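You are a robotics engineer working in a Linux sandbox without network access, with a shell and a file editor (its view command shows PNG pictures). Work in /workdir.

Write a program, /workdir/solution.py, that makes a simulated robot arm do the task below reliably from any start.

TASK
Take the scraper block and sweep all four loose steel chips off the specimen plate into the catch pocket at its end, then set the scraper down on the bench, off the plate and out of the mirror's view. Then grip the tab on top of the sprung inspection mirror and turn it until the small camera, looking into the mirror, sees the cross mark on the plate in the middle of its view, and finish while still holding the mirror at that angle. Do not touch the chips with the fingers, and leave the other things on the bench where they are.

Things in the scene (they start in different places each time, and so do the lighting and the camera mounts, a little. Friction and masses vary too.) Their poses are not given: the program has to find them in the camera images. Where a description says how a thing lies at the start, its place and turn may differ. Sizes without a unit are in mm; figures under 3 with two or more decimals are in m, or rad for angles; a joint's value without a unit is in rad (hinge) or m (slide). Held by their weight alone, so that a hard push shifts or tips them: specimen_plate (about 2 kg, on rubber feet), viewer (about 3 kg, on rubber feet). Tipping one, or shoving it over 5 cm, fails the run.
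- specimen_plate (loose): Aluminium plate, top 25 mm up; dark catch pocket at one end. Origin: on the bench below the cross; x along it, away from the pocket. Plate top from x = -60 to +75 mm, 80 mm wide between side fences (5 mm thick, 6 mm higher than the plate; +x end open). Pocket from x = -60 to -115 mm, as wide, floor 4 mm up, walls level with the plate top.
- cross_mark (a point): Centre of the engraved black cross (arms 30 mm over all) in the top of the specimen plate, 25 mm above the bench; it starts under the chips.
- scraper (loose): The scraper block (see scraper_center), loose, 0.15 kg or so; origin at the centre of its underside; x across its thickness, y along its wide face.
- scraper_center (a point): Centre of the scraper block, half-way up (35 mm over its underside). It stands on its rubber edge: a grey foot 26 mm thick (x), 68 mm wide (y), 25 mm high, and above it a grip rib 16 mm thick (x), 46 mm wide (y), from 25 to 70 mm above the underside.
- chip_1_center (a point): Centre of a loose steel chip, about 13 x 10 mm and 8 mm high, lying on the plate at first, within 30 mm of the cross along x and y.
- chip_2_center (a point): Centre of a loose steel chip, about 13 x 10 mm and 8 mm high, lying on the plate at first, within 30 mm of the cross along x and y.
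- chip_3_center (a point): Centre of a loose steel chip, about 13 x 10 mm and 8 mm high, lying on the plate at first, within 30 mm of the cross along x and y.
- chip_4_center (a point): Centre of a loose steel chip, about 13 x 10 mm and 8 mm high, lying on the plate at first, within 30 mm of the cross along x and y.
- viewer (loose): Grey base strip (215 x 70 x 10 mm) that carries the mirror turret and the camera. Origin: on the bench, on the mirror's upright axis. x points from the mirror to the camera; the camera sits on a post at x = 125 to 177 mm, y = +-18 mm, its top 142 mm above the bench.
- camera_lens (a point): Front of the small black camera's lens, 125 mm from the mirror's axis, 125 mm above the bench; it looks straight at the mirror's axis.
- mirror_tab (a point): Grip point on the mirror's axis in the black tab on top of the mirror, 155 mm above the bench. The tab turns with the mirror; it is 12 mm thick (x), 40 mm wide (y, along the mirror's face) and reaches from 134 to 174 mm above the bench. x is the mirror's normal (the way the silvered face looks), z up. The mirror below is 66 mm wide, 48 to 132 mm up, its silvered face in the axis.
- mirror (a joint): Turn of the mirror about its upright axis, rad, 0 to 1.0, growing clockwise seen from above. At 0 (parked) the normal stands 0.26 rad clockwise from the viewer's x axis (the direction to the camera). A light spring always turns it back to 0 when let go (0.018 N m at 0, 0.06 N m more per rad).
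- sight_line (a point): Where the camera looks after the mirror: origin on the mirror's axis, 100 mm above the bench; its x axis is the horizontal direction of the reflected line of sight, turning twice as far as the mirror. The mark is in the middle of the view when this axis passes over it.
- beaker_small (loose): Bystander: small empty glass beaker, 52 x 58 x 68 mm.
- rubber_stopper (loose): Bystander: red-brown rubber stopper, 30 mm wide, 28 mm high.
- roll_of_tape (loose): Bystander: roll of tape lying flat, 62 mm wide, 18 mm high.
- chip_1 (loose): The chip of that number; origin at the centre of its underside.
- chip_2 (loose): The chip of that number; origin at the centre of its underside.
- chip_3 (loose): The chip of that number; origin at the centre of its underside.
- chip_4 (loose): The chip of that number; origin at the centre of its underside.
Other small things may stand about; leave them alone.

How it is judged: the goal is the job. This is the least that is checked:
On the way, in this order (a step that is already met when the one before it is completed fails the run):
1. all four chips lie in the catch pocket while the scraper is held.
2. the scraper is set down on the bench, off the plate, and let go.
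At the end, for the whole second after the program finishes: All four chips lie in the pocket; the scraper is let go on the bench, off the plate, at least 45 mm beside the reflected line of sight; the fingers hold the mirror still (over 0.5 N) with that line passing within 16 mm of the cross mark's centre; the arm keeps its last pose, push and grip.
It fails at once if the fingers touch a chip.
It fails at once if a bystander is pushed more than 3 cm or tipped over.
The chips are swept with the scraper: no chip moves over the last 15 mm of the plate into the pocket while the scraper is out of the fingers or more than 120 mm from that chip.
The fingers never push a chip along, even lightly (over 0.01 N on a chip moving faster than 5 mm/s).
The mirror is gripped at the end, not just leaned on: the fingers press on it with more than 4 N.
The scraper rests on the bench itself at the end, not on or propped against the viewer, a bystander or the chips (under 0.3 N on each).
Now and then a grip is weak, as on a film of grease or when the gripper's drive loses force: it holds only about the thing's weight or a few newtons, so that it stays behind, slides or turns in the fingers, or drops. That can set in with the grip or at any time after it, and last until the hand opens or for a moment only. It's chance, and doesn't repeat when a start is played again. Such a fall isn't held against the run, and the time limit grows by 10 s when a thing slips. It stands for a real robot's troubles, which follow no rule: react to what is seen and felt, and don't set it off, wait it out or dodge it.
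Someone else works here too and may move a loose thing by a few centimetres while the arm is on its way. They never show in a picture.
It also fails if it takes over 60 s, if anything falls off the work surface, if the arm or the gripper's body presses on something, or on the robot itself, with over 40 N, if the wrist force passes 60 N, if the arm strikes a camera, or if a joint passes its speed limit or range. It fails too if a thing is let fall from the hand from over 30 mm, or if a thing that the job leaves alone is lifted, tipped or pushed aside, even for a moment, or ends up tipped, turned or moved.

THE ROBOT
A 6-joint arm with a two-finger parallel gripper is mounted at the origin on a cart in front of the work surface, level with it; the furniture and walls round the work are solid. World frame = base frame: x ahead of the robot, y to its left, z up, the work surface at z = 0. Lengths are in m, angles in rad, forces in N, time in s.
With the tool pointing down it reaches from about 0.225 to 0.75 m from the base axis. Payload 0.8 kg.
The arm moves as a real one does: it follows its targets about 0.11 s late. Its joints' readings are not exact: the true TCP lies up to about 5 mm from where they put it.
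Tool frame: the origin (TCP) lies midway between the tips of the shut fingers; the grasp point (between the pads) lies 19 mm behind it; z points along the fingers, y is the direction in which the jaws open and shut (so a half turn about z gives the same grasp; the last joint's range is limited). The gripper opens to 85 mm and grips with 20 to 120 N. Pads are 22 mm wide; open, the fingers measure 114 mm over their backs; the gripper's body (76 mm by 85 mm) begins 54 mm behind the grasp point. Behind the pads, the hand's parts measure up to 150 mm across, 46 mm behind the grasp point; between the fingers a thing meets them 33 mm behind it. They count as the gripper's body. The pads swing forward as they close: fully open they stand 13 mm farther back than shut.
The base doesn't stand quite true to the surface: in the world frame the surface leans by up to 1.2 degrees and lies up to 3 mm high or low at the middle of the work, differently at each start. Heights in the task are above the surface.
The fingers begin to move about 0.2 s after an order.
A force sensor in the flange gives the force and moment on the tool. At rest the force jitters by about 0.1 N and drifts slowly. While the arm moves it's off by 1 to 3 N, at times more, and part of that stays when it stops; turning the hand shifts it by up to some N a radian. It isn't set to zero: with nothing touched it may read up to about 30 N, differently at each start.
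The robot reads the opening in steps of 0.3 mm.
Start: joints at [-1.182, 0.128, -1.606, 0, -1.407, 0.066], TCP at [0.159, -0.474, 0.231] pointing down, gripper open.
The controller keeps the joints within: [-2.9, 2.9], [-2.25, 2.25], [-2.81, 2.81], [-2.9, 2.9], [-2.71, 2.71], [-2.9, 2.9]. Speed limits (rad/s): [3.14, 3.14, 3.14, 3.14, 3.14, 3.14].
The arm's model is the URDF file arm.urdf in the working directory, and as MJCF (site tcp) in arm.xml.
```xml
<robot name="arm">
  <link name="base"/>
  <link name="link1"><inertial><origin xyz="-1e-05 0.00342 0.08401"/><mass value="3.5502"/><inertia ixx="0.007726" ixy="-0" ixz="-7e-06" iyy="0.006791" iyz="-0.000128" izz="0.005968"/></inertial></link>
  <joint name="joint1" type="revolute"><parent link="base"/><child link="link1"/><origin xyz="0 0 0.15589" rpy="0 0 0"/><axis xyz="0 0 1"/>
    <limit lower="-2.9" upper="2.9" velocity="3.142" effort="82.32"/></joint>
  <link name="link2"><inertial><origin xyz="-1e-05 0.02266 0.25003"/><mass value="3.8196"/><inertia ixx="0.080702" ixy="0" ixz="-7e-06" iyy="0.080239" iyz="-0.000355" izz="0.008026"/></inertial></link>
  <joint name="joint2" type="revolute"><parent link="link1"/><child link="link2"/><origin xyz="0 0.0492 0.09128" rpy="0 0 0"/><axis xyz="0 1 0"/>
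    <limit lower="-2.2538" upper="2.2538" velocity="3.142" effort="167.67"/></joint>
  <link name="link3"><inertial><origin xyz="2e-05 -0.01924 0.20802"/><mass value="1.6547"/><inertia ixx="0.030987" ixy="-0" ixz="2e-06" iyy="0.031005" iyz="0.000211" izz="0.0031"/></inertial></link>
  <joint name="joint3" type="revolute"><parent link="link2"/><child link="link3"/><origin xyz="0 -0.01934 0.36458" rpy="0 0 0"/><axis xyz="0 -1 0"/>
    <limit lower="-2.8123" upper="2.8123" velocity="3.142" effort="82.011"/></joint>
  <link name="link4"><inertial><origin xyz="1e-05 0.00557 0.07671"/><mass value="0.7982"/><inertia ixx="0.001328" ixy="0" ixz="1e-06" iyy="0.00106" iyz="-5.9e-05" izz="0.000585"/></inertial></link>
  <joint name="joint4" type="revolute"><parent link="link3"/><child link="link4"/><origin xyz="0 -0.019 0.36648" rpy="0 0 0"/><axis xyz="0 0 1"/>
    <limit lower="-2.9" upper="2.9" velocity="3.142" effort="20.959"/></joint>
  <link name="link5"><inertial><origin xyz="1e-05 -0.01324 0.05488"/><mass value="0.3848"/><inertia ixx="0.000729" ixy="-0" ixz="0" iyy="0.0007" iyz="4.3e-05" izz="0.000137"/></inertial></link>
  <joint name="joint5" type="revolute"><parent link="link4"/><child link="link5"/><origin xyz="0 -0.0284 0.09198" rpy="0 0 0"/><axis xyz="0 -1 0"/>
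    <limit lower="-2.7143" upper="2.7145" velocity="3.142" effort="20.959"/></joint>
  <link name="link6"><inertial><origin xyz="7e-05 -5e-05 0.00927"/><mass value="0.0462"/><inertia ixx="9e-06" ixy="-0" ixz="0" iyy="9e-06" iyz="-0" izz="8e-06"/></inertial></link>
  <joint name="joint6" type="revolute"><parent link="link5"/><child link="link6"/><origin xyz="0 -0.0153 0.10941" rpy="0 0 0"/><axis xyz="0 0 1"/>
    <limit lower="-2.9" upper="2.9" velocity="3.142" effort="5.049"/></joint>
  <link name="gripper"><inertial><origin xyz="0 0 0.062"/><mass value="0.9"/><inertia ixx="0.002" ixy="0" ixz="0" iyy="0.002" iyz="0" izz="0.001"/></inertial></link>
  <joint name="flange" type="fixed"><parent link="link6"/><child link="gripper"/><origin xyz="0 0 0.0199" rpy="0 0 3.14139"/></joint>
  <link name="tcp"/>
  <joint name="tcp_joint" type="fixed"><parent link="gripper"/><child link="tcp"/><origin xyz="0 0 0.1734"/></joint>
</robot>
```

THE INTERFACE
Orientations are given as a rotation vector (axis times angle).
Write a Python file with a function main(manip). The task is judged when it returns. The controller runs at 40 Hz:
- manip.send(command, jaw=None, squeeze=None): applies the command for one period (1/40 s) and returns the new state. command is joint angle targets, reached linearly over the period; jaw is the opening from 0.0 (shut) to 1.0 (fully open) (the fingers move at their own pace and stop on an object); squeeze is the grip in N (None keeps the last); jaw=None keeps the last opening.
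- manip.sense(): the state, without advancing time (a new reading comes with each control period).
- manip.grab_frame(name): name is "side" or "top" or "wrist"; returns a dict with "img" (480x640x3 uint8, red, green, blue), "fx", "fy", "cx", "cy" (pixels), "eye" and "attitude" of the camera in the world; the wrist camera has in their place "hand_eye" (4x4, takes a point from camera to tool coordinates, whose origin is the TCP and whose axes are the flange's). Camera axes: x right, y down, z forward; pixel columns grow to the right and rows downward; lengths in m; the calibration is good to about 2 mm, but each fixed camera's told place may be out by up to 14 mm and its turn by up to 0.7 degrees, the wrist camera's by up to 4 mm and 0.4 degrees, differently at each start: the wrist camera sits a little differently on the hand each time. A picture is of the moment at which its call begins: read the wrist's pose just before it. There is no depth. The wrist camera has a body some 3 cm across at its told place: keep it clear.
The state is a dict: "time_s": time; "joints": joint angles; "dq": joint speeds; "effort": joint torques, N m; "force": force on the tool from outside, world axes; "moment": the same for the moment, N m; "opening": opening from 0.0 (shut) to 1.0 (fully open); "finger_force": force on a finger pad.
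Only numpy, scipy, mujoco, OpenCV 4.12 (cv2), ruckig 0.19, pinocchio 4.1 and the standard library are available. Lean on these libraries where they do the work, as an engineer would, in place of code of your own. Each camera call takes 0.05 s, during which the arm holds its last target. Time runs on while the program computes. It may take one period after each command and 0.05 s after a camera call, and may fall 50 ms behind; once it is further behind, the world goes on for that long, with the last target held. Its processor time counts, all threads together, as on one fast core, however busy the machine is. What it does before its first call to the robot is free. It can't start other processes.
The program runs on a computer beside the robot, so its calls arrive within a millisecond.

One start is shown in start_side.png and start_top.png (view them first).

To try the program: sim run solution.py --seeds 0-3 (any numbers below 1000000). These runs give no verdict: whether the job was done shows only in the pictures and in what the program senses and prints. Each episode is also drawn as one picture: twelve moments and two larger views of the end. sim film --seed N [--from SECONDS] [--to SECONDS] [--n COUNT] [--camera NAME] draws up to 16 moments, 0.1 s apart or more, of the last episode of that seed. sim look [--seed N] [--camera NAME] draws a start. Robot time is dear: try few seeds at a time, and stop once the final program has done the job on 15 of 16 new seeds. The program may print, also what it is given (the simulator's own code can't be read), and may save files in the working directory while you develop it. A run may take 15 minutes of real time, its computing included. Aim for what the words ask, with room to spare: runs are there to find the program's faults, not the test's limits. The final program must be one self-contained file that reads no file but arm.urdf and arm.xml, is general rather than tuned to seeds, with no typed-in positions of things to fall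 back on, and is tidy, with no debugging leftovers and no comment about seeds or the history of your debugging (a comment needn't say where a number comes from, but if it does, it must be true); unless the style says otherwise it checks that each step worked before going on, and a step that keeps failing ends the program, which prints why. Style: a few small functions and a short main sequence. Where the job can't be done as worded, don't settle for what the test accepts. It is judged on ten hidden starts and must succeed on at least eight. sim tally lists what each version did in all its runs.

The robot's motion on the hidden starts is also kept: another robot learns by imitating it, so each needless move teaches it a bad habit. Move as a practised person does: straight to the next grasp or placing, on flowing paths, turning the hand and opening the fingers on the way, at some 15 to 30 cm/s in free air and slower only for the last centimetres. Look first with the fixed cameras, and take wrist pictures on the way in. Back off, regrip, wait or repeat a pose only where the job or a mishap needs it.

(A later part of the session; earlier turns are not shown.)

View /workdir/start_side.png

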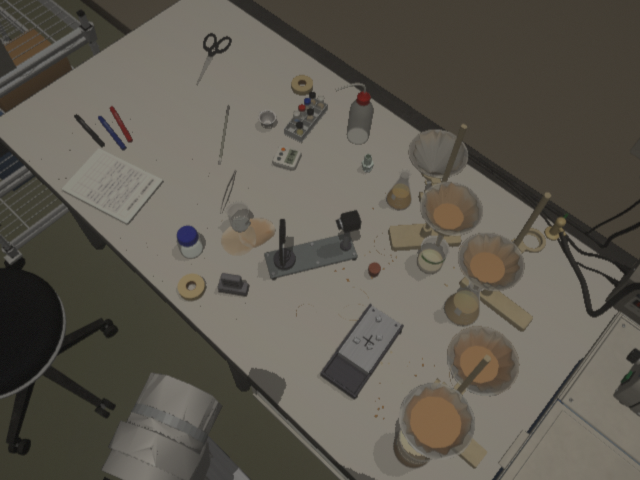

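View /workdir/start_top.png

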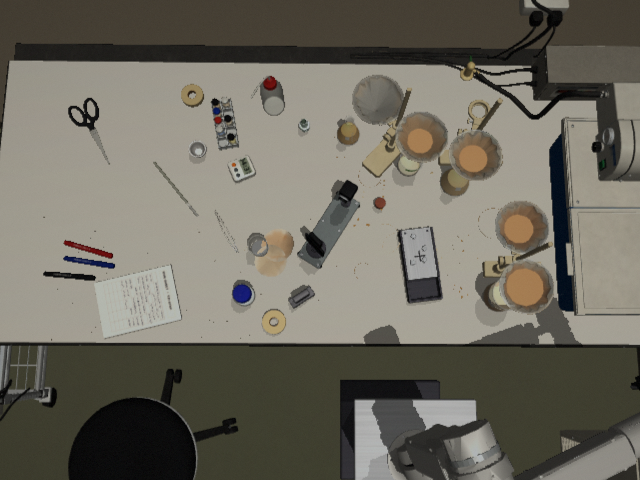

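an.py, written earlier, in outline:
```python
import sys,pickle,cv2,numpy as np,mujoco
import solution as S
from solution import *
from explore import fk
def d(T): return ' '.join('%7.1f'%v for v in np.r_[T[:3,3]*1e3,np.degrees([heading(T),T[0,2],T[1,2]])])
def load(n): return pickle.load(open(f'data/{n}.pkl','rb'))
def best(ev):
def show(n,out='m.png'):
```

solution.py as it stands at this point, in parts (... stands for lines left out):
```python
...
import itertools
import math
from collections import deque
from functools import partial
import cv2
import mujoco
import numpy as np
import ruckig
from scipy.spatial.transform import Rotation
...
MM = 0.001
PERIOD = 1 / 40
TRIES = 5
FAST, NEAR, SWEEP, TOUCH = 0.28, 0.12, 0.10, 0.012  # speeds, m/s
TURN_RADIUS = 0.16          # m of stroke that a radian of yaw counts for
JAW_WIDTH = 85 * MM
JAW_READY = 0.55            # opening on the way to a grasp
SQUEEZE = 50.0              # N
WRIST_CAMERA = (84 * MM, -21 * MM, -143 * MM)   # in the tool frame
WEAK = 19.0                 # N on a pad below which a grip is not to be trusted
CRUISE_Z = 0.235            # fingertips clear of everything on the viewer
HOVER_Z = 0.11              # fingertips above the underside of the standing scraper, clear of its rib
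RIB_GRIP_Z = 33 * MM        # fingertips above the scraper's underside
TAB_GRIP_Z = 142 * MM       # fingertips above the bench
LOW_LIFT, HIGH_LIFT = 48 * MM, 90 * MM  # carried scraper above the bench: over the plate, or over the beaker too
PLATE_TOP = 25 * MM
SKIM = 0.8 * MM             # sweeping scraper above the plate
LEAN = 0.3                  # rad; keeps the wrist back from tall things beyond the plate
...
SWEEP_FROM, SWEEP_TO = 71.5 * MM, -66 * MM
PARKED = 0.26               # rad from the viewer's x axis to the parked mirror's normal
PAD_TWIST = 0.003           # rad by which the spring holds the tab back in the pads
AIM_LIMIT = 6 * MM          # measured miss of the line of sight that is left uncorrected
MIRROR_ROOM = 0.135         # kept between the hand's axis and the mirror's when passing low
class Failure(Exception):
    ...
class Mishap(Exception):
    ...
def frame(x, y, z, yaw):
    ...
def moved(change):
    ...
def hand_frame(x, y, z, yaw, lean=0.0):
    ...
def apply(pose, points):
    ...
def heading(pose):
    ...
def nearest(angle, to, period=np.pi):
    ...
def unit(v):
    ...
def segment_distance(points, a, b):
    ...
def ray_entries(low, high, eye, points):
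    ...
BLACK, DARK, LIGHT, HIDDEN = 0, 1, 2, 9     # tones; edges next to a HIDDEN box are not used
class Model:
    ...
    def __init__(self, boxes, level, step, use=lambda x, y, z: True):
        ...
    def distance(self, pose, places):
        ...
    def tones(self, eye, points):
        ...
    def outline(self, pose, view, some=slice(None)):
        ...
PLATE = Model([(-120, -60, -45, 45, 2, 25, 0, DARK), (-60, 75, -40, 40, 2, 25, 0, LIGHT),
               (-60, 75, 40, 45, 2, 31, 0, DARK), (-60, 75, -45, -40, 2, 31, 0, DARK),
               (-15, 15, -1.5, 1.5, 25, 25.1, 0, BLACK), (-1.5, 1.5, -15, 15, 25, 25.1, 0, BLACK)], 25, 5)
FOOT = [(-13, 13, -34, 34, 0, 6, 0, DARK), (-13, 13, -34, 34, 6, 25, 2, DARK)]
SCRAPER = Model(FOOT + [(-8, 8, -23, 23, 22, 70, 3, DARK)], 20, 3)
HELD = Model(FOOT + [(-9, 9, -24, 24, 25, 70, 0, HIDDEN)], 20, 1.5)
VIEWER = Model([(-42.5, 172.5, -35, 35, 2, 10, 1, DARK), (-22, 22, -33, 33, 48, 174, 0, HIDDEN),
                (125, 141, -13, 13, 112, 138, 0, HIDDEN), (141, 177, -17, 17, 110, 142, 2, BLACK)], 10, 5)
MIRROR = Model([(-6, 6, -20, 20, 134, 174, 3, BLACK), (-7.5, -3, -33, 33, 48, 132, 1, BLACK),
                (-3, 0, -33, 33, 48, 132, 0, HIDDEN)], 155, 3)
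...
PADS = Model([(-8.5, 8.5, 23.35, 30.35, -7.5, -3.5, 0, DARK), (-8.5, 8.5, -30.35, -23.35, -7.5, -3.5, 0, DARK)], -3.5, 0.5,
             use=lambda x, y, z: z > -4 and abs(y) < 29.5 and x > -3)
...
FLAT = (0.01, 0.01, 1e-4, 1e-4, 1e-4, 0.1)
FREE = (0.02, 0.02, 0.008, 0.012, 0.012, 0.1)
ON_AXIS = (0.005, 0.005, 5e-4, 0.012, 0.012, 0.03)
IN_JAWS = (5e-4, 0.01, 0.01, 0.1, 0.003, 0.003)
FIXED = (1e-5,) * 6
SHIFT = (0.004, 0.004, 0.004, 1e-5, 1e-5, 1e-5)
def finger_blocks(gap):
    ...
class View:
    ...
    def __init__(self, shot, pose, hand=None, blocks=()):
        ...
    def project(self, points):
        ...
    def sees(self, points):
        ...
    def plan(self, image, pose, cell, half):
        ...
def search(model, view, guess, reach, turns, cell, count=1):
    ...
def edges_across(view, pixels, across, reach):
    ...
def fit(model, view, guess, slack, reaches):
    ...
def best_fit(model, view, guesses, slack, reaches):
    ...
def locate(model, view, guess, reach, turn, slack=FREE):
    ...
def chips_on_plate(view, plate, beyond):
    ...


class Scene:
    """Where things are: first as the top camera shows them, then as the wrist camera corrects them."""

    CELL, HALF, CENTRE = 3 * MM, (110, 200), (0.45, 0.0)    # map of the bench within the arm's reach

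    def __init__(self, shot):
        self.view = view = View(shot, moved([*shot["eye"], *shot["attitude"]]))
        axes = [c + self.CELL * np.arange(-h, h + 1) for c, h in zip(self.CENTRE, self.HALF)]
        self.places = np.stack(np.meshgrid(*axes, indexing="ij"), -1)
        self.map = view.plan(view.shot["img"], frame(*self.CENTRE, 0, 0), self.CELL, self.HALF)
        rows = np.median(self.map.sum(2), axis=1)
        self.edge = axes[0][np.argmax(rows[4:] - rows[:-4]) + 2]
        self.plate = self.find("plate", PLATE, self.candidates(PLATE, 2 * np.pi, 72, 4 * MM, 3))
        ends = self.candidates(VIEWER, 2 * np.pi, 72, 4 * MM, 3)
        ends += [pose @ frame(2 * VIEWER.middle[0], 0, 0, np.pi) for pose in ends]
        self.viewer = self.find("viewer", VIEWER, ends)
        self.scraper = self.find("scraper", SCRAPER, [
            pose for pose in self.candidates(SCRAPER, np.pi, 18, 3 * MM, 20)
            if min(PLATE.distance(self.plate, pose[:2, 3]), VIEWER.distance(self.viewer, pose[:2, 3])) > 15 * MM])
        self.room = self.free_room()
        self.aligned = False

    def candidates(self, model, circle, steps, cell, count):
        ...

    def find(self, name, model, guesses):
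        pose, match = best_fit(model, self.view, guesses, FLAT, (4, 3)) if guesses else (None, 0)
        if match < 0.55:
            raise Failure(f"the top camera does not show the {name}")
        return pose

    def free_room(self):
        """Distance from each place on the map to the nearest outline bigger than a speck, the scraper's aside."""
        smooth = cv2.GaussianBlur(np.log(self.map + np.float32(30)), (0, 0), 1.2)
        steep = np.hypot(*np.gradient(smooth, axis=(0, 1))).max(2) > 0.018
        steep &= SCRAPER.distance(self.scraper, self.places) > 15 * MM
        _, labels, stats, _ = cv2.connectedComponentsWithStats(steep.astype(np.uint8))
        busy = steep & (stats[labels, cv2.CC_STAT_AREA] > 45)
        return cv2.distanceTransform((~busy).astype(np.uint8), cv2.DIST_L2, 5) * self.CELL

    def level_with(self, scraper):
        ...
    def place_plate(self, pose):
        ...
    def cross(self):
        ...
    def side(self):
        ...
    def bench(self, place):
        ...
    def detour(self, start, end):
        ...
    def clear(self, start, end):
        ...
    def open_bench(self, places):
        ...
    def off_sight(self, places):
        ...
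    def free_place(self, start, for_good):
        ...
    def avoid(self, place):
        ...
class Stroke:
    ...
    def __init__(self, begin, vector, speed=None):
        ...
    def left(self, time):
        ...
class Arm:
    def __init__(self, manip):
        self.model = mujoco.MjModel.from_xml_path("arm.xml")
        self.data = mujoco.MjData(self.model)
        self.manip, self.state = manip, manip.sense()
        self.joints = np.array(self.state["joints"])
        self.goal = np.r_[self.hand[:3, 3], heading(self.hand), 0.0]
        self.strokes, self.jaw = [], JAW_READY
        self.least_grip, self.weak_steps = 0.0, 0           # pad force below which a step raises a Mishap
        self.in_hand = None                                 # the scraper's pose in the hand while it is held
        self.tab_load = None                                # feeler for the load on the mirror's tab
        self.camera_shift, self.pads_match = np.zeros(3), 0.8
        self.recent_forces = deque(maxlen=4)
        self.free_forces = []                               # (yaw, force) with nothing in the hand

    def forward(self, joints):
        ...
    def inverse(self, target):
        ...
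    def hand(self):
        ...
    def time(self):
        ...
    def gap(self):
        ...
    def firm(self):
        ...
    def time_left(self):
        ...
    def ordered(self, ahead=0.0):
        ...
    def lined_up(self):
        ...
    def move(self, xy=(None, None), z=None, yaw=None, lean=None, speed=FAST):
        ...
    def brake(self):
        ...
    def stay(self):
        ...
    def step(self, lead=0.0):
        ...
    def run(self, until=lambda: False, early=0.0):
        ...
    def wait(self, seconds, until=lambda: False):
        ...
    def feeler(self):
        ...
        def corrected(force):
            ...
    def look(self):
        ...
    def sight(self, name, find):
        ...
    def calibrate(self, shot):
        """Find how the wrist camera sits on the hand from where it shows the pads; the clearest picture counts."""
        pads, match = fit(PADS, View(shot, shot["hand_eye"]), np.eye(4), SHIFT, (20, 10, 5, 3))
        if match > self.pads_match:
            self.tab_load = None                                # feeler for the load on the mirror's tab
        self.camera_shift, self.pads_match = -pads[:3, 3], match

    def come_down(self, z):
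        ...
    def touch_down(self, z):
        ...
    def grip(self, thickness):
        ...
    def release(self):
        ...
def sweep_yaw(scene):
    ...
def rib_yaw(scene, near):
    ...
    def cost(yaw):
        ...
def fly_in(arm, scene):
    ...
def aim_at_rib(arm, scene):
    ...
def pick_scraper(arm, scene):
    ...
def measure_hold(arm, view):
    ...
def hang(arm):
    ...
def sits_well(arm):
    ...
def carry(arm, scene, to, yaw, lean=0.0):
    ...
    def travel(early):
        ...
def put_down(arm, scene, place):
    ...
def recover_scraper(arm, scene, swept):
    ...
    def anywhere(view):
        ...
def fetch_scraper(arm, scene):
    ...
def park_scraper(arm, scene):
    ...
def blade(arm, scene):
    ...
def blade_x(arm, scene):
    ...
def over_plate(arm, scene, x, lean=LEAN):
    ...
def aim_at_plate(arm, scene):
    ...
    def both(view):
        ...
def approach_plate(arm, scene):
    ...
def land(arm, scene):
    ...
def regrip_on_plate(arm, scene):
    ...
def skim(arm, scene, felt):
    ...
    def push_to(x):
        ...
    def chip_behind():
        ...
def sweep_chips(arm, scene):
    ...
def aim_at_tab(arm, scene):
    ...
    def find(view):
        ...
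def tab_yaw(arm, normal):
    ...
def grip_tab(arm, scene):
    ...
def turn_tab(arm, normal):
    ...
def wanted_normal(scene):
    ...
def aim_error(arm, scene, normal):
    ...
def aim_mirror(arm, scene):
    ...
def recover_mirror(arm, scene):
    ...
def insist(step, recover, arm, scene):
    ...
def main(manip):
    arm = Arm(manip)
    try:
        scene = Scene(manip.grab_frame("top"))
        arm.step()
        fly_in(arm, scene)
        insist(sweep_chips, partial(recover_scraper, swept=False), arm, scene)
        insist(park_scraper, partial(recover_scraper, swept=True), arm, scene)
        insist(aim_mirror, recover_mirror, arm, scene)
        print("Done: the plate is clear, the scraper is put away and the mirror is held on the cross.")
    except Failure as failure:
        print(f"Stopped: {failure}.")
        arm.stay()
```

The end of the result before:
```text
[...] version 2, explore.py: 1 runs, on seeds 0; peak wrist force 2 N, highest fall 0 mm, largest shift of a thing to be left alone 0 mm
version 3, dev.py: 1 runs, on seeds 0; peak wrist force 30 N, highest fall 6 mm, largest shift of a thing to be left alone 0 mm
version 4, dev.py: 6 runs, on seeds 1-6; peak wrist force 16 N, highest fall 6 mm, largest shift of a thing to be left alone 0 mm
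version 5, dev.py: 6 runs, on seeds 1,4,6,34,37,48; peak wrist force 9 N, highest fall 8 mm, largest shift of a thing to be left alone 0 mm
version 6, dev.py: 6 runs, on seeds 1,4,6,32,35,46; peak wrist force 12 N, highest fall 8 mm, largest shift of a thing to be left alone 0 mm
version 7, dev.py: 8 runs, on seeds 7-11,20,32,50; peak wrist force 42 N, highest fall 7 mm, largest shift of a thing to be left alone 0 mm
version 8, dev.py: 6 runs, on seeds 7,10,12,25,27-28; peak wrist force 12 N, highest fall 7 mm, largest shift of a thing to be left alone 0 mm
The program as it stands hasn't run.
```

```bash
cd /workdir && python3 - <<'E'
s=open('solution.py').read()
bad='''            self.tab_load = None                                # feeler for the load on the mirror's tab
        self.camera_shift, self.pads_match = -pads[:3, 3], match
'''
assert bad in s
s=s.replace(bad,"            self.camera_shift, self.pads_match = -pads[:3, 3], match\n")
open('solution.py','w').write(s)
E
sed -n 266,276p solution.py; grep -n "tab_load = None" -A1 dev.py; time python3 tops.py; sim look --help; cat t5.py | head -40; tail -40 runs.txt
```

View /workdir/start_side.png

```text

def fit(model, view, guess, slack, reaches):
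    """Pull the model's outline onto the picture's edges; returns the pose and the share that matched."""
    pose, change, slack = guess, np.zeros(6), np.array(slack)
    for reach in reaches:
        points, along, normals = model.outline(pose, view)
        if len(points) < 15:
            return guess, 0.0
        pixels, ahead, aside = (view.project(apply(pose, points + MM * d)) for d in (0, along, normals))
        across = unit((ahead - pixels)[:, ::-1] * [1, -1])
        gain = ((aside - pixels) * across).sum(1, keepdims=True) / MM
466:        self.tab_load = None                                # feeler for the load on the mirror's tab
467-        self.camera_shift, self.pads_match = np.zeros(3), 0.8
--
600:            self.tab_load = None                                # feeler for the load on the mirror's tab
601-        self.camera_shift, self.pads_match = -pads[:3, 3], match
looks/top_2.png [0.99 0.55 0.96 0.84 0.95 0.63] room 0.066 edge 0.327 th 22.4   530.7   224.3    -0.0   -24.1    -0.0     0.0
looks/top_5.png [0.99 0.   0.97 0.85 0.86 0.38] room 0.065 edge 0.309 th 20.6   563.2   393.4    -0.0   -21.8    -0.0     0.0
looks/top_8.png [1.   0.   0.98 0.85 0.99 0.4 ] room 0.098 edge 0.309 th 17.2   535.1   331.0     0.0   -30.6     0.0    -0.0
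looks/top_11.png [1.   0.   0.79 0.67 0.99 0.  ] room 0.076 edge 0.285 th 20.0   552.2   215.7     0.0   -24.5    -0.0     0.0
looks/top_13.png [1.   0.   0.96 0.81 1.   0.  ] room 0.079 edge 0.333 th 22.3   632.6   310.3     0.0   -26.4    -0.0     0.0
looks/top_15.png [0.99 0.   0.95 0.87 0.93 0.56] room 0.065 edge 0.297 th 22.3   510.5   350.2     0.0   -20.9     0.0    -0.0
looks/top_17.png [1.   0.   0.96 0.88 1.   0.44] room 0.078 edge 0.297 th 26.8   550.6   399.7     0.0   -21.4     0.0    -0.0
looks/top_19.png [0.99 0.   0.97 0.86 0.9  0.47] room 0.084 edge 0.324 th 18.7   553.6   267.7     0.0   -34.4     0.0    -0.0
looks/top_20.png [0.99 0.   0.96 0.88 1.   0.51] room 0.075 edge 0.315 th 14.3   521.4   342.9    -0.0   -20.0    -0.0     0.0
looks/top_21.png [1.   0.   0.99 0.88 1.   0.38] room 0.076 edge 0.315 th 10.1   535.1   166.1    -0.0   -28.3     0.0     0.0
looks/top_22.png [0.98 0.   0.78 0.58 0.99 0.68] room 0.070 edge 0.324 th 20.6   593.1   354.1     0.0   -33.5    -0.0    -0.0
looks/top_24.png [1.   0.   0.95 0.82 0.99 0.41] room 0.079 edge 0.294 th 10.4   568.6   325.3    -0.0   -30.1    -0.0    -0.0
looks/top_25.png [0.97 0.63 1.   0.82 1.   0.58] room 0.039 edge 0.315 th 7.6   566.3   357.1    -0.0   -36.9    -0.0    -0.0
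looks/top_26.png [1.   0.   0.93 0.84 1.   0.46] room 0.075 edge 0.321 th 13.7   521.3   366.4     0.0   -37.6     0.0     0.0
looks/top_27.png [0.99 0.64 0.82 0.67 0.99 0.85] room 0.035 edge 0.318 th 11.2   610.6   292.7     0.0   -39.5    -0.0    -0.0
looks/top_29.png [0.89 0.   0.97 0.86 0.99 0.5 ] room 0.080 edge 0.324 th 8.6   554.3   346.7    -0.0   -23.8    -0.0    -0.0
looks/top_30.png [1.   0.   0.99 0.87 0.97 0.65] room 0.080 edge 0.312 th -1.9   500.4   391.5     0.0   -32.7     0.0    -0.0
looks/top_31.png [1.   0.   0.96 0.85 1.   0.49] room 0.079 edge 0.294 th 23.2   572.7   341.9    -0.0   -27.8    -0.0     0.0
looks/top_34.png [1.   0.54 1.   0.86 0.99 0.61] room 0.076 edge 0.306 th 12.3   553.3   277.6     0.0   -38.4    -0.0    -0.0
looks/top_35.png [1.   0.   0.98 0.88 1.   0.  ] room 0.078 edge 0.288 th 12.3   528.3   351.6     0.0   -33.9    -0.0     0.0
looks/top_37.png [1.   0.   0.97 0.81 0.76 0.65] room 0.076 edge 0.306 th 16.3   567.2   211.1     0.0   -21.3    -0.0    -0.0
looks/top_41.png [1.   0.59 0.95 0.82 1.   0.  ] room 0.084 edge 0.327 th 14.3   583.4   374.5    -0.0   -29.0    -0.0     0.0
looks/top_44.png [0.98 0.   0.98 0.87 0.99 0.47] room 0.077 edge 0.288 th 24.6   609.1   315.9     0.0   -40.0     0.0     0.0
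looks/top_45.png [1.   0.   0.96 0.85 1.   0.49] room 0.078 edge 0.324 th 26.0   569.8   165.1     0.0   -24.1    -0.0    -0.0
looks/top_46.png [0.99 0.   0.95 0.83 0.99 0.  ] room 0.075 edge 0.312 th 8.7   583.0   338.5    -0.0   -33.3    -0.0     0.0
looks/top_49.png [1.   0.72 0.97 0.81 0.99 0.53] room 0.053 edge 0.324 th 30.9   561.5   364.6     0.0   -23.5     0.0     0.0
looks/top_54.png [1.   0.64 0.99 0.79 1.   0.41] room 0.044 edge 0.312 th 19.5   549.4   247.4    -0.0   -34.6    -0.0     0.0
looks/top_57.png [0.99 0.   0.96 0.86 0.99 0.81] room 0.079 edge 0.315 th 3.4   556.8   304.4     0.0   -35.2    -0.0    -0.0
looks/n_101.png [0.96 0.57 0.98 0.84 0.99 0.44] room 0.078 edge 0.300 th 21.0   523.1   257.4    -0.0   -32.2    -0.0    -0.0
looks/n_102.png [0.99 0.   0.96 0.85 0.92 0.54] room 0.057 edge 0.324 th 21.7   585.5   310.1    -0.0   -34.7    -0.0     0.0
looks/n_103.png [1.   0.   0.97 0.83 1.   0.39] room 0.079 edge 0.294 th 7.9   586.3   324.4     0.0   -38.1     0.0     0.0
looks/n_104.png [1.   0.6  0.97 0.88 1.   0.  ] room 0.079 edge 0.318 th 17.6   548.2   345.9     0.0   -29.6     0.0     0.0
looks/n_106.png [0.99 0.   0.99 0.86 0.99 0.  ] room 0.077 edge 0.291 th 9.9   538.6   394.2     0.0   -32.7     0.0    -0.0
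looks/n_109.png [1.   0.   0.97 0.86 0.99 0.32] room 0.076 edge 0.285 th 9.8   506.1   349.2     0.0   -23.0     0.0    -0.0
looks/n_117.png [1.   0.   0.91 0.8  0.98 0.  ] room 0.051 edge 0.309 th 13.1   531.1   406.3    -0.0   -27.3    -0.0     0.0
looks/n_123.png [0.9  0.   0.91 0.64 0.99 0.  ] room 0.054 edge 0.321 th 27.3   621.8   293.1     0.0   -26.5     0.0    -0.0
looks/n_124.png [1.   0.   0.96 0.87 1.   0.  ] room 0.081 edge 0.291 th 18.9   519.9   351.4    -0.0   -31.4     0.0     0.0
looks/n_126.png [0.99 0.   0.93 0.81 1.   0.44] room 0.078 edge 0.324 th 22.9   603.7   316.9     0.0   -21.3     0.0    -0.0
looks/n_129.png [0.92 0.   0.91 0.77 0.99 0.67] room 0.115 edge 0.285 th 22.9   583.7   367.7     0.0   -22.6    -0.0    -0.0
looks/n_131.png [0.99 0.   0.92 0.78 0.97 0.45] room 0.078 edge 0.324 th 20.7   541.1   311.9     0.0   -28.5    -0.0    -0.0
looks/n_132.png [1.   0.   0.97 0.82 1.   0.39] room 0.077 edge 0.315 th 11.5   569.9   374.2     0.0   -36.5    -0.0    -0.0
looks/n_134.png [1.   0.   0.98 0.85 0.96 0.  ] room 0.075 edge 0.291 th 7.6   509.4   239.9     0.0   -27.9     0.0     0.0
looks/n_137.png [1.   0.   1.   0.89 1.   0.47] room 0.076 edge 0.321 th 10.7   525.1   306.5     0.0   -38.4     0.0    -0.0
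looks/n_140.png [0.99 0.59 0.84 0.79 1.   0.92] room 0.061 edge 0.309 th 14.9   530.6   332.0     0.0   -25.5     0.0    -0.0
looks/n_146.png [0.96 0.   0.98 0.86 0.82 0.  ] room 0.075 edge 0.321 th 10.8   538.9   276.2    -0.0   -29.3    -0.0    -0.0
looks/n_147.png [0.93 0.   0.95 0.86 1.   0.65] room 0.078 edge 0.303 th 18.5   516.7   357.5     0.0   -23.8     0.0    -0.0
looks/n_148.png [0.97 0.   0.98 0.88 0.88 0.  ] room 0.097 edge 0.321 th 6.3   529.4   324.7    -0.0   -37.6     0.0     0.0
looks/n_149.png [1.   0.   0.92 0.78 1.   0.33] room 0.087 edge 0.297 th 20.4   598.7   281.1     0.0   -35.5    -0.0    -0.0
looks/n_150.png [0.99 0.   0.95 0.87 1.   0.39] room 0.080 edge 0.303 th 17.1   514.3   311.3     0.0   -30.6    -0.0     0.0
looks/n_151.png [0.99 0.   0.94 0.79 0.99 0.74] room 0.081 edge 0.324 th 19.1   570.4   317.3    -0.0   -37.3    -0.0    -0.0
looks/n_153.png [0.88 0.   1.   0.86 0.96 0.55] room 0.087 edge 0.297 th 21.5   533.6   363.6     0.0   -29.0     0.0    -0.0
looks/n_154.png [1.   0.7  0.88 0.76 0.85 0.57] room 0.079 edge 0.300 th 24.2   605.3   289.1     0.0   -28.8    -0.0    -0.0
looks/n_155.png [0.99 0.   0.94 0.8  1.   0.66] room 0.063 edge 0.303 th 20.0   580.1   348.4     0.0   -34.2     0.0    -0.0
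looks/n_156.png [0.98 0.   0.96 0.74 1.   0.43] room 0.052 edge 0.297 th 28.0   590.2   396.2    -0.0   -27.3    -0.0     0.0
looks/n_157.png [1.   0.   0.97 0.87 0.91 0.  ] room 0.077 edge 0.303 th 11.3   509.0   404.3     0.0   -20.7     0.0    -0.0
usage: sim look [-h] [--seed SEED] [--camera CAMERA]

options:
  -h, --help       show this help message and exit
  --seed SEED
  --camera CAMERA
from t3 import *
cal=dict(fr[0]); 
def top(s):
    f=dict(cal);f['img']=cv2.imread(f'looks/top_{s}.png')[...,::-1].copy()
    T=np.eye(4);T[:3,:3]=Rotation.from_rotvec(f['attitude']).as_matrix();T[:3,3]=f['eye']
    return View(f,T)
def inside(M,T,p,m):
    l=apply(np.linalg.inv(T),p)[:2]; return ((l>M.low.min(0)[:2]-m)&(l<M.high.max(0)[:2]+m)).all()
ims=[];pl=[];res={}
FL=(.01,.01,1e-4,1e-4,1e-4,.1)
for s in range(2,60):
    v=top(s);out=[];o='';im=cv2.resize(v.rgb,None,fx=1.5,fy=1.5)
    for M,turns in((PLATE,72),(VIEWER,72),(SCRAPER,18)):
        cs=search(M,v,frame(.5,.2,0,0),.38,np.arange(turns)*(2*np.pi/72 if turns==72 else np.pi/18),.004 if turns==72 else .003,3 if turns==72 else 16)
        if M is VIEWER: cs+=[c@frame(.131,0,0,np.pi) for c in cs]
        if M is SCRAPER: cs=[c for c in cs if not inside(PLATE,out[0],c[:3,3],.015) and not inside(VIEWER,out[1],c[:3,3],.015) and np.linalg.norm(c[:2,3])<.75]
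        fs=[fit(M,v,c,FL,(4,3)) for c in cs]
        if M is VIEWER: fs=[(T,q*.7+.3*fit(MIRROR,v,T@frame(0,0,0,-.26),(1e-3,)*6,(3,))[1]) for T,q in fs]
        fs=sorted(fs,key=lambda a:-a[1])
        sec=max([(0,None)]+[(b,desc(a)[:2].round().tolist()) for a,b in fs if np.linalg.norm(a[:3,3]-fs[0][0][:3,3])>.02])
        out.append(fs[0][0]);o+=' %s %.2f %.2f %s|'%(desc(fs[0][0])[[0,1,3]].round(),fs[0][1],sec[0],sec[1] if M is SCRAPER else '')
        for p in v.project(apply(fs[0][0],M.outline(fs[0][0],v)[0])): cv2.circle(im,tuple(np.rint(p*1.5).astype(int).tolist()),0,(255,0,0))
    print(s,o,'scr-mir %.0f'%(1e3*np.linalg.norm((out[1]-out[2])[:3,3])));res[s]=out
    if s in(34,12,54,55,19,38,37,35,42,52,22,11): ims.append(im[220:540,330:750])
    p=v.plan(v.rgb,out[0]@frame(0,0,.029,0),.0006,(135,80)).copy()
    for k in(50,83): p[135+k,::4]=p[135-k,::4]=(255,0,0)
    p[::4,30]=p[::4,130]=(255,0,0)
    pl.append(p)
pickle.dump(res,open('data/layouts.pkl','wb'))
pl+=pl[:2]
cv2.imwrite('m0.png',np.vstack([np.hstack(ims[i*4:i*4+4]) for i in range(3)])[...,::-1])
cv2.imwrite('m1.png',np.vstack([np.hstack(pl[i*12:i*12+12]) for i in range(5)])[...,::-1])
    REC r216044417 t=16.2
seed 25: ran (18.47 s, 0.29 s of it while the program computed)
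  peaks (forces smoothed over 0.04 s; joint_speed as a share of its limit): {'wrist_N': 8.01, 'joint_speed': 0.41}
  printed:
    land -3.4620747524388222
    touch 0.37392196192251315 [0.41150109 0.06487203]
    miss 0.5463744047222556 [-6.40103105e+01  4.28720196e-02] [-1.54981953  1.42198866  1.88362732] 0.01134162763466042
    Done: the plate is clear, the scraper is put away and the mirror is held on the cross.
    REC r216049680 t=17.0
seed 27: ran (18.94 s, 0.27 s of it while the program computed)
  peaks (forces smoothed over 0.04 s; joint_speed as a share of its limit): {'wrist_N': 10.64, 'joint_speed': 0.45}; upsets: ['scraper was moved 32 mm at 3.3 s']
  printed:
    land -3.1583078145115824
    touch -3.596926533087984 [0.41574921 0.20726196]
    miss 0.9924930560628245 [-45.62623439   0.11992398] [-1.99252268  2.07845292  2.59034192] 0.01134162763466042
    Done: the plate is clear, the scraper is put away and the mirror is held on the cross.
    REC r216047640 t=17.5
seed 28: ran (17.87 s, 0.23 s of it while the program computed)
  peaks (forces smoothed over 0.04 s; joint_speed as a share of its limit): {'wrist_N': 11.32, 'joint_speed': 0.53}
  printed:
    land -2.5567886983559607
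    touch -5.352872129392318 [0.4187705  0.22293693]
    miss 5.426723522284485 [-46.64478681   0.59879709] [-1.11250022 -1.03051955  2.6379714 ] 0.01134162763466042
    Done: the plate is clear, the scraper is put away and the mirror is held on the cross.
    REC r216073281 t=16.4
seed 12: ran (18.46 s, 0.26 s of it while the program computed)
  peaks (forces smoothed over 0.04 s; joint_speed as a share of its limit): {'wrist_N': 12.48, 'joint_speed': 0.36}
  printed:
    land -3.5236724398591197
    touch -6.0906352807613 [0.39211895 0.2115102 ]
    miss 0.04344214930690082 [-5.33156248e+01  6.88182836e-03] [-1.3615277   0.24506338  1.04701252] 0.01134162763466042
    Done: the plate is clear, the scraper is put away and the mirror is held on the cross.
    REC r216075511 t=17.0
seed 7 drawn, picture: /workdir/pics/film_36_7.png
seed 10 drawn, picture: /workdir/pics/film_36_10.png
seed 12 drawn, picture: /workdir/pics/film_36_12.png
seed 25 drawn, picture: /workdir/pics/film_36_25.png
seed 27 drawn, picture: /workdir/pics/film_36_27.png
seed 28 drawn, picture: /workdir/pics/film_36_28.png
6 run

real	0m44.104s
user	0m44.438s
sys	0m0.136s
```

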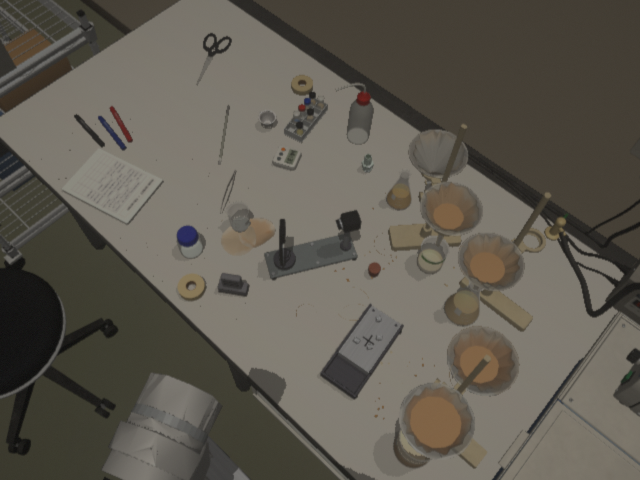

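```bash
cd /workdir && sim look --seed 100 --camera side; ls -t pics | head -3; python3 -c "
import pickle
for f in pickle.load(open('data/ex0.pkl','rb'))[1][:3]: print({k:v for k,v in f.items() if k not in('img','s')})"
```

```text
picture: /workdir/pics/look_122.png
look_122.png
look_121.png
look_120.png
{'fx': 634.1542454748296, 'fy': 634.1542454748296, 'cx': 332.63797043832324, 'cy': 231.2198569322003, 'eye': array([0.31447091, 0.22743028, 1.68471204]), 'attitude': array([-2.12291143,  2.13126998, -0.173686  ]), 'name': 'top'}
{'fx': 597.6601736334512, 'fy': 597.6601736334512, 'cx': 313.4379930669568, 'cy': 239.2021652496209, 'eye': array([ 0.10066653, -0.23388217,  1.25378873]), 'attitude': array([-2.41624329,  1.09410599, -0.24950895]), 'name': 'side'}
{'fx': 532.9564468480518, 'fy': 532.9564468480518, 'cx': 312.04790353653124, 'cy': 240.89127282094677, 'hand_eye': array([[ 4.27412220e-04, -9.44517346e-01, -3.28461261e-01,
         8.36776454e-02],
       [ 9.99999834e-01,  5.31022856e-04, -2.25743970e-04,
        -2.08878744e-02],
       [ 3.87639532e-04, -3.28461110e-01,  9.44517416e-01,
        -1.43267318e-01],
       [ 0.00000000e+00,  0.00000000e+00,  0.00000000e+00,
         1.00000000e+00]]), 'name': 'wrist'}
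```

```bash
cd /workdir && for s in $(seq 100 159); do p=$(sim look --seed $s --camera side | awk '{print $2}'); cp $p looks/s_$s.png; done
python3 - <<'E'
s=open('solution.py').read()
a=s.index('    def __init__(self, shot):\n        self.view = view')
b=s.index('    def free_room')
new='''    def __init__(self, top, side):
        self.top, self.oblique = (View(shot, moved([*shot["eye"], *shot["attitude"]])) for shot in (top, side))
        axes = [c + self.CELL * np.arange(-h, h + 1) for c, h in zip(self.CENTRE, self.HALF)]
        self.places = np.stack(np.meshgrid(*axes, indexing="ij"), -1)
        self.map = self.top.plan(top["img"], frame(*self.CENTRE, 0, 0), self.CELL, self.HALF)
        rows = np.median(self.map.sum(2), axis=1)
        self.edge = axes[0][np.argmax(rows[4:] - rows[:-4]) + 2]
        self.plate = self.find("plate", PLATE, self.candidates(PLATE, 2 * np.pi, 72, 4 * MM, 3))
        ends = self.candidates(VIEWER, 2 * np.pi, 72, 4 * MM, 3)
        ends += [pose @ frame(2 * VIEWER.middle[0], 0, 0, np.pi) for pose in ends]
        self.viewer = self.find("viewer", VIEWER, ends)
        self.scraper = self.find("scraper", SCRAPER, [
            pose for pose in self.candidates(SCRAPER, np.pi, 18, 3 * MM, 20)
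            if min(PLATE.distance(self.plate, pose[:2, 3]), VIEWER.distance(self.viewer, pose[:2, 3])) > 15 * MM])
        self.room = self.free_room()
        self.aligned = False

    def candidates(self, model, circle, steps, cell, count):
        under_camera = frame(self.edge + 0.22, self.top.eye[1], 0, 0)
        poses = search(model, self.top, under_camera, 0.42, np.arange(steps) * circle / steps, cell, count)
        return [pose for pose in poses if pose[0, 3] > self.edge and np.linalg.norm(pose[:2, 3]) < 0.76]

    def find(self, name, model, guesses):
        """The guess that fits the top picture best; the side picture has a say between close rivals."""
        def side_match(pose):
            return best_fit(model, self.oblique, search(model, self.oblique, pose, 0.05, [0], 3 * MM, 2), FLAT, (4, 3))[1]

        fits = [fit(model, self.top, guess, FLAT, (4, 3)) for guess in guesses]
        best = max((match for _, match in fits), default=0)
        if best < 0.55:
            raise Failure(f"the top camera does not show the {name}")
        rivals = [(pose, match) for pose, match in fits if match > best - 0.25]
        return max(rivals, key=lambda rival: rival[1] + side_match(rival[0]))[0]

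'''
s=s[:a]+new+s[b:]
s=s.replace('Scene(manip.grab_frame("top"))','Scene(manip.grab_frame("top"), manip.grab_frame("side"))')
open('solution.py','w').write(s)
E
cat > both.py <<'E'
from an import *
import time
cal,cs=[dict(f) for f in pickle.load(open('data/ex0.pkl','rb'))[1][:2]]
rd=lambda c,f:dict(c,img=cv2.imread(f)[...,::-1].copy())
_find=Scene.find
def find(self,name,model,guesses):
    T=_find(self,name,model,guesses)
    fits=[fit(model,self.top,g,FLAT,(4,3)) for g in guesses];b=max(q for _,q in fits)
    r=[]
    for P,q in fits:
        if q>b-.25:
            P2,q2=best_fit(model,self.oblique,search(model,self.oblique,P,.05,[0],3*MM,2),FLAT,(4,3))
            r.append((np.linalg.norm((P-T)[:2,3])<.02,q,q2,np.linalg.norm((P2-P)[:2,3])))
    w=max([x for x in r if x[0]],key=lambda x:x[1]+x[2]);l=max([x for x in r if not x[0]]+[(0,0,0,0)],key=lambda x:x[1]+x[2])
    out.append('%.2f %.2f d%2.0f / %.2f %.2f'%(w[1],w[2],w[3]*1e3,l[1],l[2]));m.append(w[1]+w[2]-l[1]-l[2])
    return T
for s in range(100,160):
    t,sd=rd(cal,f'looks/n_{s}.png'),rd(cs,f'looks/s_{s}.png')
    Scene.find=_find;t0=time.process_time();Scene(t,sd);dt=time.process_time()-t0
    Scene.find=find;out=[];m=[];sc=Scene(t,sd)
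    print(s,' | '.join(out),'%.2f'%min(m),'%.0f'%np.degrees(heading(sc.viewer)),'t%.2f'%dt)
E
python3 both.py
```

```text
100 1.00 0.99 d53 / 0.00 0.00 | 0.94 0.95 d48 / 0.76 0.95 | 0.97 1.00 d46 / 0.00 0.00 0.18 -32 t0.47
101 0.96 0.98 d39 / 0.00 0.00 | 0.98 0.97 d21 / 0.84 0.79 | 0.99 1.00 d15 / 0.00 0.00 0.32 -32 t0.45
102 0.99 0.46 d52 / 0.00 0.00 | 0.96 0.88 d53 / 0.85 0.62 | 0.92 0.95 d53 / 0.00 0.00 0.37 -35 t0.34
103 1.00 1.00 d22 / 0.00 0.00 | 0.97 0.95 d12 / 0.83 0.74 | 1.00 1.00 d12 / 0.00 0.00 0.35 -38 t0.38
104 1.00 1.00 d56 / 0.00 0.00 | 0.97 0.98 d45 / 0.88 0.84 | 1.00 1.00 d43 / 0.00 0.00 0.23 -30 t0.45
105 1.00 0.56 d50 / 0.00 0.00 | 0.97 0.63 d41 / 0.76 0.67 | 1.00 1.00 d52 / 0.00 0.00 0.18 -30 t0.37
106 0.99 0.98 d43 / 0.00 0.00 | 0.99 0.92 d34 / 0.86 0.70 | 0.99 1.00 d34 / 0.00 0.00 0.35 -33 t0.36
107 1.00 0.99 d41 / 0.00 0.00 | 0.94 0.96 d39 / 0.75 0.78 | 0.92 1.00 d32 / 0.00 0.00 0.36 -36 t0.36
108 0.93 0.96 d45 / 0.00 0.00 | 0.98 0.80 d42 / 0.81 0.66 | 0.85 0.99 d37 / 0.00 0.00 0.31 -24 t0.33
109 1.00 1.00 d26 / 0.00 0.00 | 0.97 0.94 d11 / 0.86 0.78 | 0.99 1.00 d 7 / 0.00 0.00 0.27 -23 t0.35
110 0.97 0.92 d41 / 0.00 0.00 | 0.92 0.93 d32 / 0.70 0.74 | 0.99 0.84 d24 / 0.84 0.64 0.34 -26 t0.33
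111 1.00 0.69 d51 / 0.00 0.00 | 0.86 0.83 d38 / 0.69 0.67 | 1.00 0.98 d31 / 0.00 0.00 0.34 -36 t0.46
112 1.00 1.00 d37 / 0.00 0.00 | 0.98 0.98 d19 / 0.82 0.80 | 1.00 1.00 d26 / 0.00 0.00 0.35 -29 t0.57
113 1.00 0.92 d72 / 0.00 0.00 | 0.97 0.81 d74 / 0.80 0.31 | 1.00 0.99 d73 / 0.00 0.00 0.68 -29 t0.72
114 1.00 1.00 d52 / 0.00 0.00 | 0.98 0.98 d46 / 0.78 0.73 | 1.00 1.00 d37 / 0.00 0.00 0.45 -40 t0.38
115 1.00 1.00 d 5 / 0.00 0.00 | 0.99 0.96 d 6 / 0.84 0.72 | 1.00 1.00 d 5 / 0.00 0.00 0.38 -28 t0.35
116 1.00 1.00 d45 / 0.00 0.00 | 0.97 0.97 d36 / 0.81 0.81 | 1.00 1.00 d33 / 0.00 0.00 0.32 -25 t0.34
117 1.00 0.97 d54 / 0.00 0.00 | 0.91 0.91 d38 / 0.80 0.73 | 0.98 0.85 d46 / 0.00 0.00 0.29 -27 t0.35
118 1.00 1.00 d30 / 0.00 0.00 | 0.97 0.95 d25 / 0.81 0.78 | 0.98 1.00 d23 / 0.00 0.00 0.34 -28 t0.42
119 1.00 0.98 d25 / 0.00 0.00 | 0.97 0.97 d20 / 0.82 0.77 | 1.00 0.99 d 1 / 0.00 0.00 0.35 -30 t0.43
120 0.98 0.55 d59 / 0.00 0.00 | 0.97 0.31 d64 / 0.78 0.25 | 1.00 0.35 d52 / 0.00 0.00 0.25 -32 t0.38
121 1.00 0.98 d62 / 0.00 0.00 | 0.97 0.96 d59 / 0.77 0.78 | 0.91 0.99 d50 / 0.00 0.00 0.38 -27 t0.39
122 1.00 0.99 d57 / 0.00 0.00 | 0.91 0.96 d53 / 0.66 0.76 | 1.00 1.00 d51 / 0.00 0.00 0.45 -22 t0.38
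123 0.90 0.58 d61 / 0.00 0.00 | 0.91 0.99 d67 / 0.00 0.00 | 0.99 1.00 d55 / 0.00 0.00 1.48 -27 t0.34
124 1.00 1.00 d15 / 0.00 0.00 | 0.96 0.98 d18 / 0.87 0.77 | 1.00 1.00 d18 / 0.00 0.00 0.31 -31 t0.48
125 1.00 0.97 d53 / 0.00 0.00 | 0.93 0.96 d43 / 0.74 0.77 | 1.00 1.00 d37 / 0.00 0.00 0.38 -31 t0.34
126 0.99 0.61 d53 / 0.00 0.00 | 0.93 0.63 d51 / 0.81 0.66 | 1.00 1.00 d51 / 0.00 0.00 0.08 -21 t0.34
127 1.00 0.63 d51 / 0.00 0.00 | 0.92 0.86 d57 / 0.76 0.65 | 0.99 0.42 d48 / 0.00 0.00 0.37 -35 t0.33
128 1.00 0.98 d56 / 0.00 0.00 | 0.98 0.92 d41 / 0.82 0.69 | 0.85 0.88 d41 / 0.60 0.36 0.40 -34 t0.41
129 0.92 0.93 d41 / 0.00 0.00 | 0.91 0.84 d46 / 0.77 0.66 | 0.99 1.00 d41 / 0.00 0.00 0.31 -23 t0.35
130 1.00 0.46 d57 / 0.00 0.00 | 0.98 0.31 d35 / 0.83 0.25 | 0.93 0.54 d55 / 0.00 0.00 0.20 -38 t0.31
131 0.99 1.00 d28 / 0.00 0.00 | 0.92 0.94 d28 / 0.78 0.75 | 0.97 1.00 d29 / 0.00 0.00 0.34 -28 t0.36
132 1.00 0.75 d64 / 0.00 0.00 | 0.97 0.97 d71 / 0.82 0.76 | 1.00 1.00 d72 / 0.00 0.00 0.36 -37 t0.34
133 1.00 0.99 d42 / 0.00 0.00 | 0.87 0.89 d17 / 0.70 0.75 | 1.00 0.99 d12 / 0.00 0.00 0.31 -21 t0.33
134 1.00 0.99 d32 / 0.00 0.00 | 0.98 0.98 d31 / 0.85 0.75 | 0.96 1.00 d25 / 0.00 0.00 0.36 -28 t0.34
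135 0.99 0.62 d50 / 0.00 0.00 | 0.99 0.61 d55 / 0.76 0.60 | 0.98 1.00 d55 / 0.77 0.55 0.25 -29 t0.36
136 1.00 0.98 d62 / 0.00 0.00 | 0.97 0.95 d48 / 0.78 0.76 | 1.00 0.99 d48 / 0.00 0.00 0.38 -36 t0.32
137 1.00 0.59 d56 / 0.00 0.00 | 1.00 0.96 d48 / 0.89 0.76 | 1.00 1.00 d37 / 0.00 0.00 0.31 -38 t0.33
138 1.00 0.99 d50 / 0.00 0.00 | 1.00 0.94 d49 / 0.78 0.69 | 1.00 0.98 d40 / 0.00 0.00 0.46 -21 t0.35
139 1.00 0.97 d45 / 0.00 0.00 | 0.98 0.88 d43 / 0.81 0.69 | 0.96 0.95 d35 / 0.00 0.00 0.37 -41 t0.34
140 0.99 0.96 d55 / 0.00 0.00 | 0.84 0.73 d68 / 0.79 0.67 | 1.00 0.97 d63 / 0.92 0.60 0.11 -26 t0.35
141 0.98 0.99 d52 / 0.00 0.00 | 0.95 0.91 d52 / 0.78 0.72 | 0.93 1.00 d51 / 0.73 0.53 0.35 -22 t0.35
142 1.00 1.00 d35 / 0.00 0.00 | 0.99 0.96 d33 / 0.77 0.74 | 1.00 1.00 d33 / 0.00 0.00 0.43 -23 t0.37
143 1.00 0.59 d63 / 0.00 0.00 | 0.96 0.64 d63 / 0.74 0.69 | 1.00 0.46 d62 / 0.00 0.00 0.17 -31 t0.38
144 1.00 0.99 d56 / 0.00 0.00 | 0.98 0.96 d52 / 0.75 0.78 | 1.00 1.00 d45 / 0.00 0.00 0.41 -24 t0.38
145 0.99 1.00 d58 / 0.00 0.00 | 0.96 0.98 d49 / 0.76 0.76 | 1.00 1.00 d47 / 0.00 0.00 0.42 -23 t0.39
146 0.96 0.56 d48 / 0.00 0.00 | 0.98 0.99 d45 / 0.86 0.82 | 0.82 0.94 d48 / 0.00 0.00 0.29 -29 t0.37
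147 0.93 0.97 d63 / 0.00 0.00 | 0.95 0.85 d62 / 0.86 0.69 | 1.00 0.99 d54 / 0.00 0.00 0.26 -24 t0.37
148 0.97 0.99 d39 / 0.00 0.00 | 0.98 0.86 d34 / 0.88 0.72 | 0.88 0.98 d31 / 0.00 0.00 0.24 -38 t0.34
149 1.00 0.98 d54 / 0.00 0.00 | 0.92 0.91 d53 / 0.78 0.71 | 1.00 1.00 d46 / 0.00 0.00 0.34 -35 t0.33
150 0.99 1.00 d28 / 0.00 0.00 | 0.95 0.95 d31 / 0.87 0.73 | 1.00 1.00 d30 / 0.00 0.00 0.31 -31 t0.34
151 0.99 0.89 d45 / 0.00 0.00 | 0.94 0.93 d39 / 0.79 0.72 | 0.99 1.00 d42 / 0.74 0.47 0.35 -37 t0.33
152 1.00 1.00 d53 / 0.00 0.00 | 0.99 0.93 d54 / 0.79 0.74 | 1.00 1.00 d50 / 0.00 0.00 0.40 -39 t0.33
153 0.88 0.99 d50 / 0.00 0.00 | 1.00 0.92 d50 / 0.86 0.69 | 0.96 1.00 d44 / 0.00 0.00 0.37 -29 t0.34
154 1.00 0.88 d27 / 0.00 0.00 | 0.88 0.91 d24 / 0.76 0.74 | 0.85 1.00 d22 / 0.00 0.00 0.30 -29 t0.33
155 0.99 1.00 d52 / 0.00 0.00 | 0.94 0.90 d52 / 0.80 0.67 | 1.00 1.00 d42 / 0.00 0.00 0.37 -34 t0.32
156 0.98 1.00 d48 / 0.00 0.00 | 0.96 0.96 d37 / 0.74 0.75 | 1.00 1.00 d41 / 0.00 0.00 0.43 -27 t0.32
157 1.00 1.00 d67 / 0.00 0.00 | 0.97 0.98 d65 / 0.87 0.78 | 0.91 0.99 d63 / 0.00 0.00 0.30 -21 t0.34
158 0.99 1.00 d38 / 0.00 0.00 | 0.92 0.94 d33 / 0.74 0.72 | 1.00 1.00 d38 / 0.00 0.00 0.41 -39 t0.33
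159 1.00 0.96 d58 / 0.00 0.00 | 0.96 0.95 d33 / 0.77 0.71 | 1.00 1.00 d13 / 0.00 0.00 0.43 -19 t0.32
```

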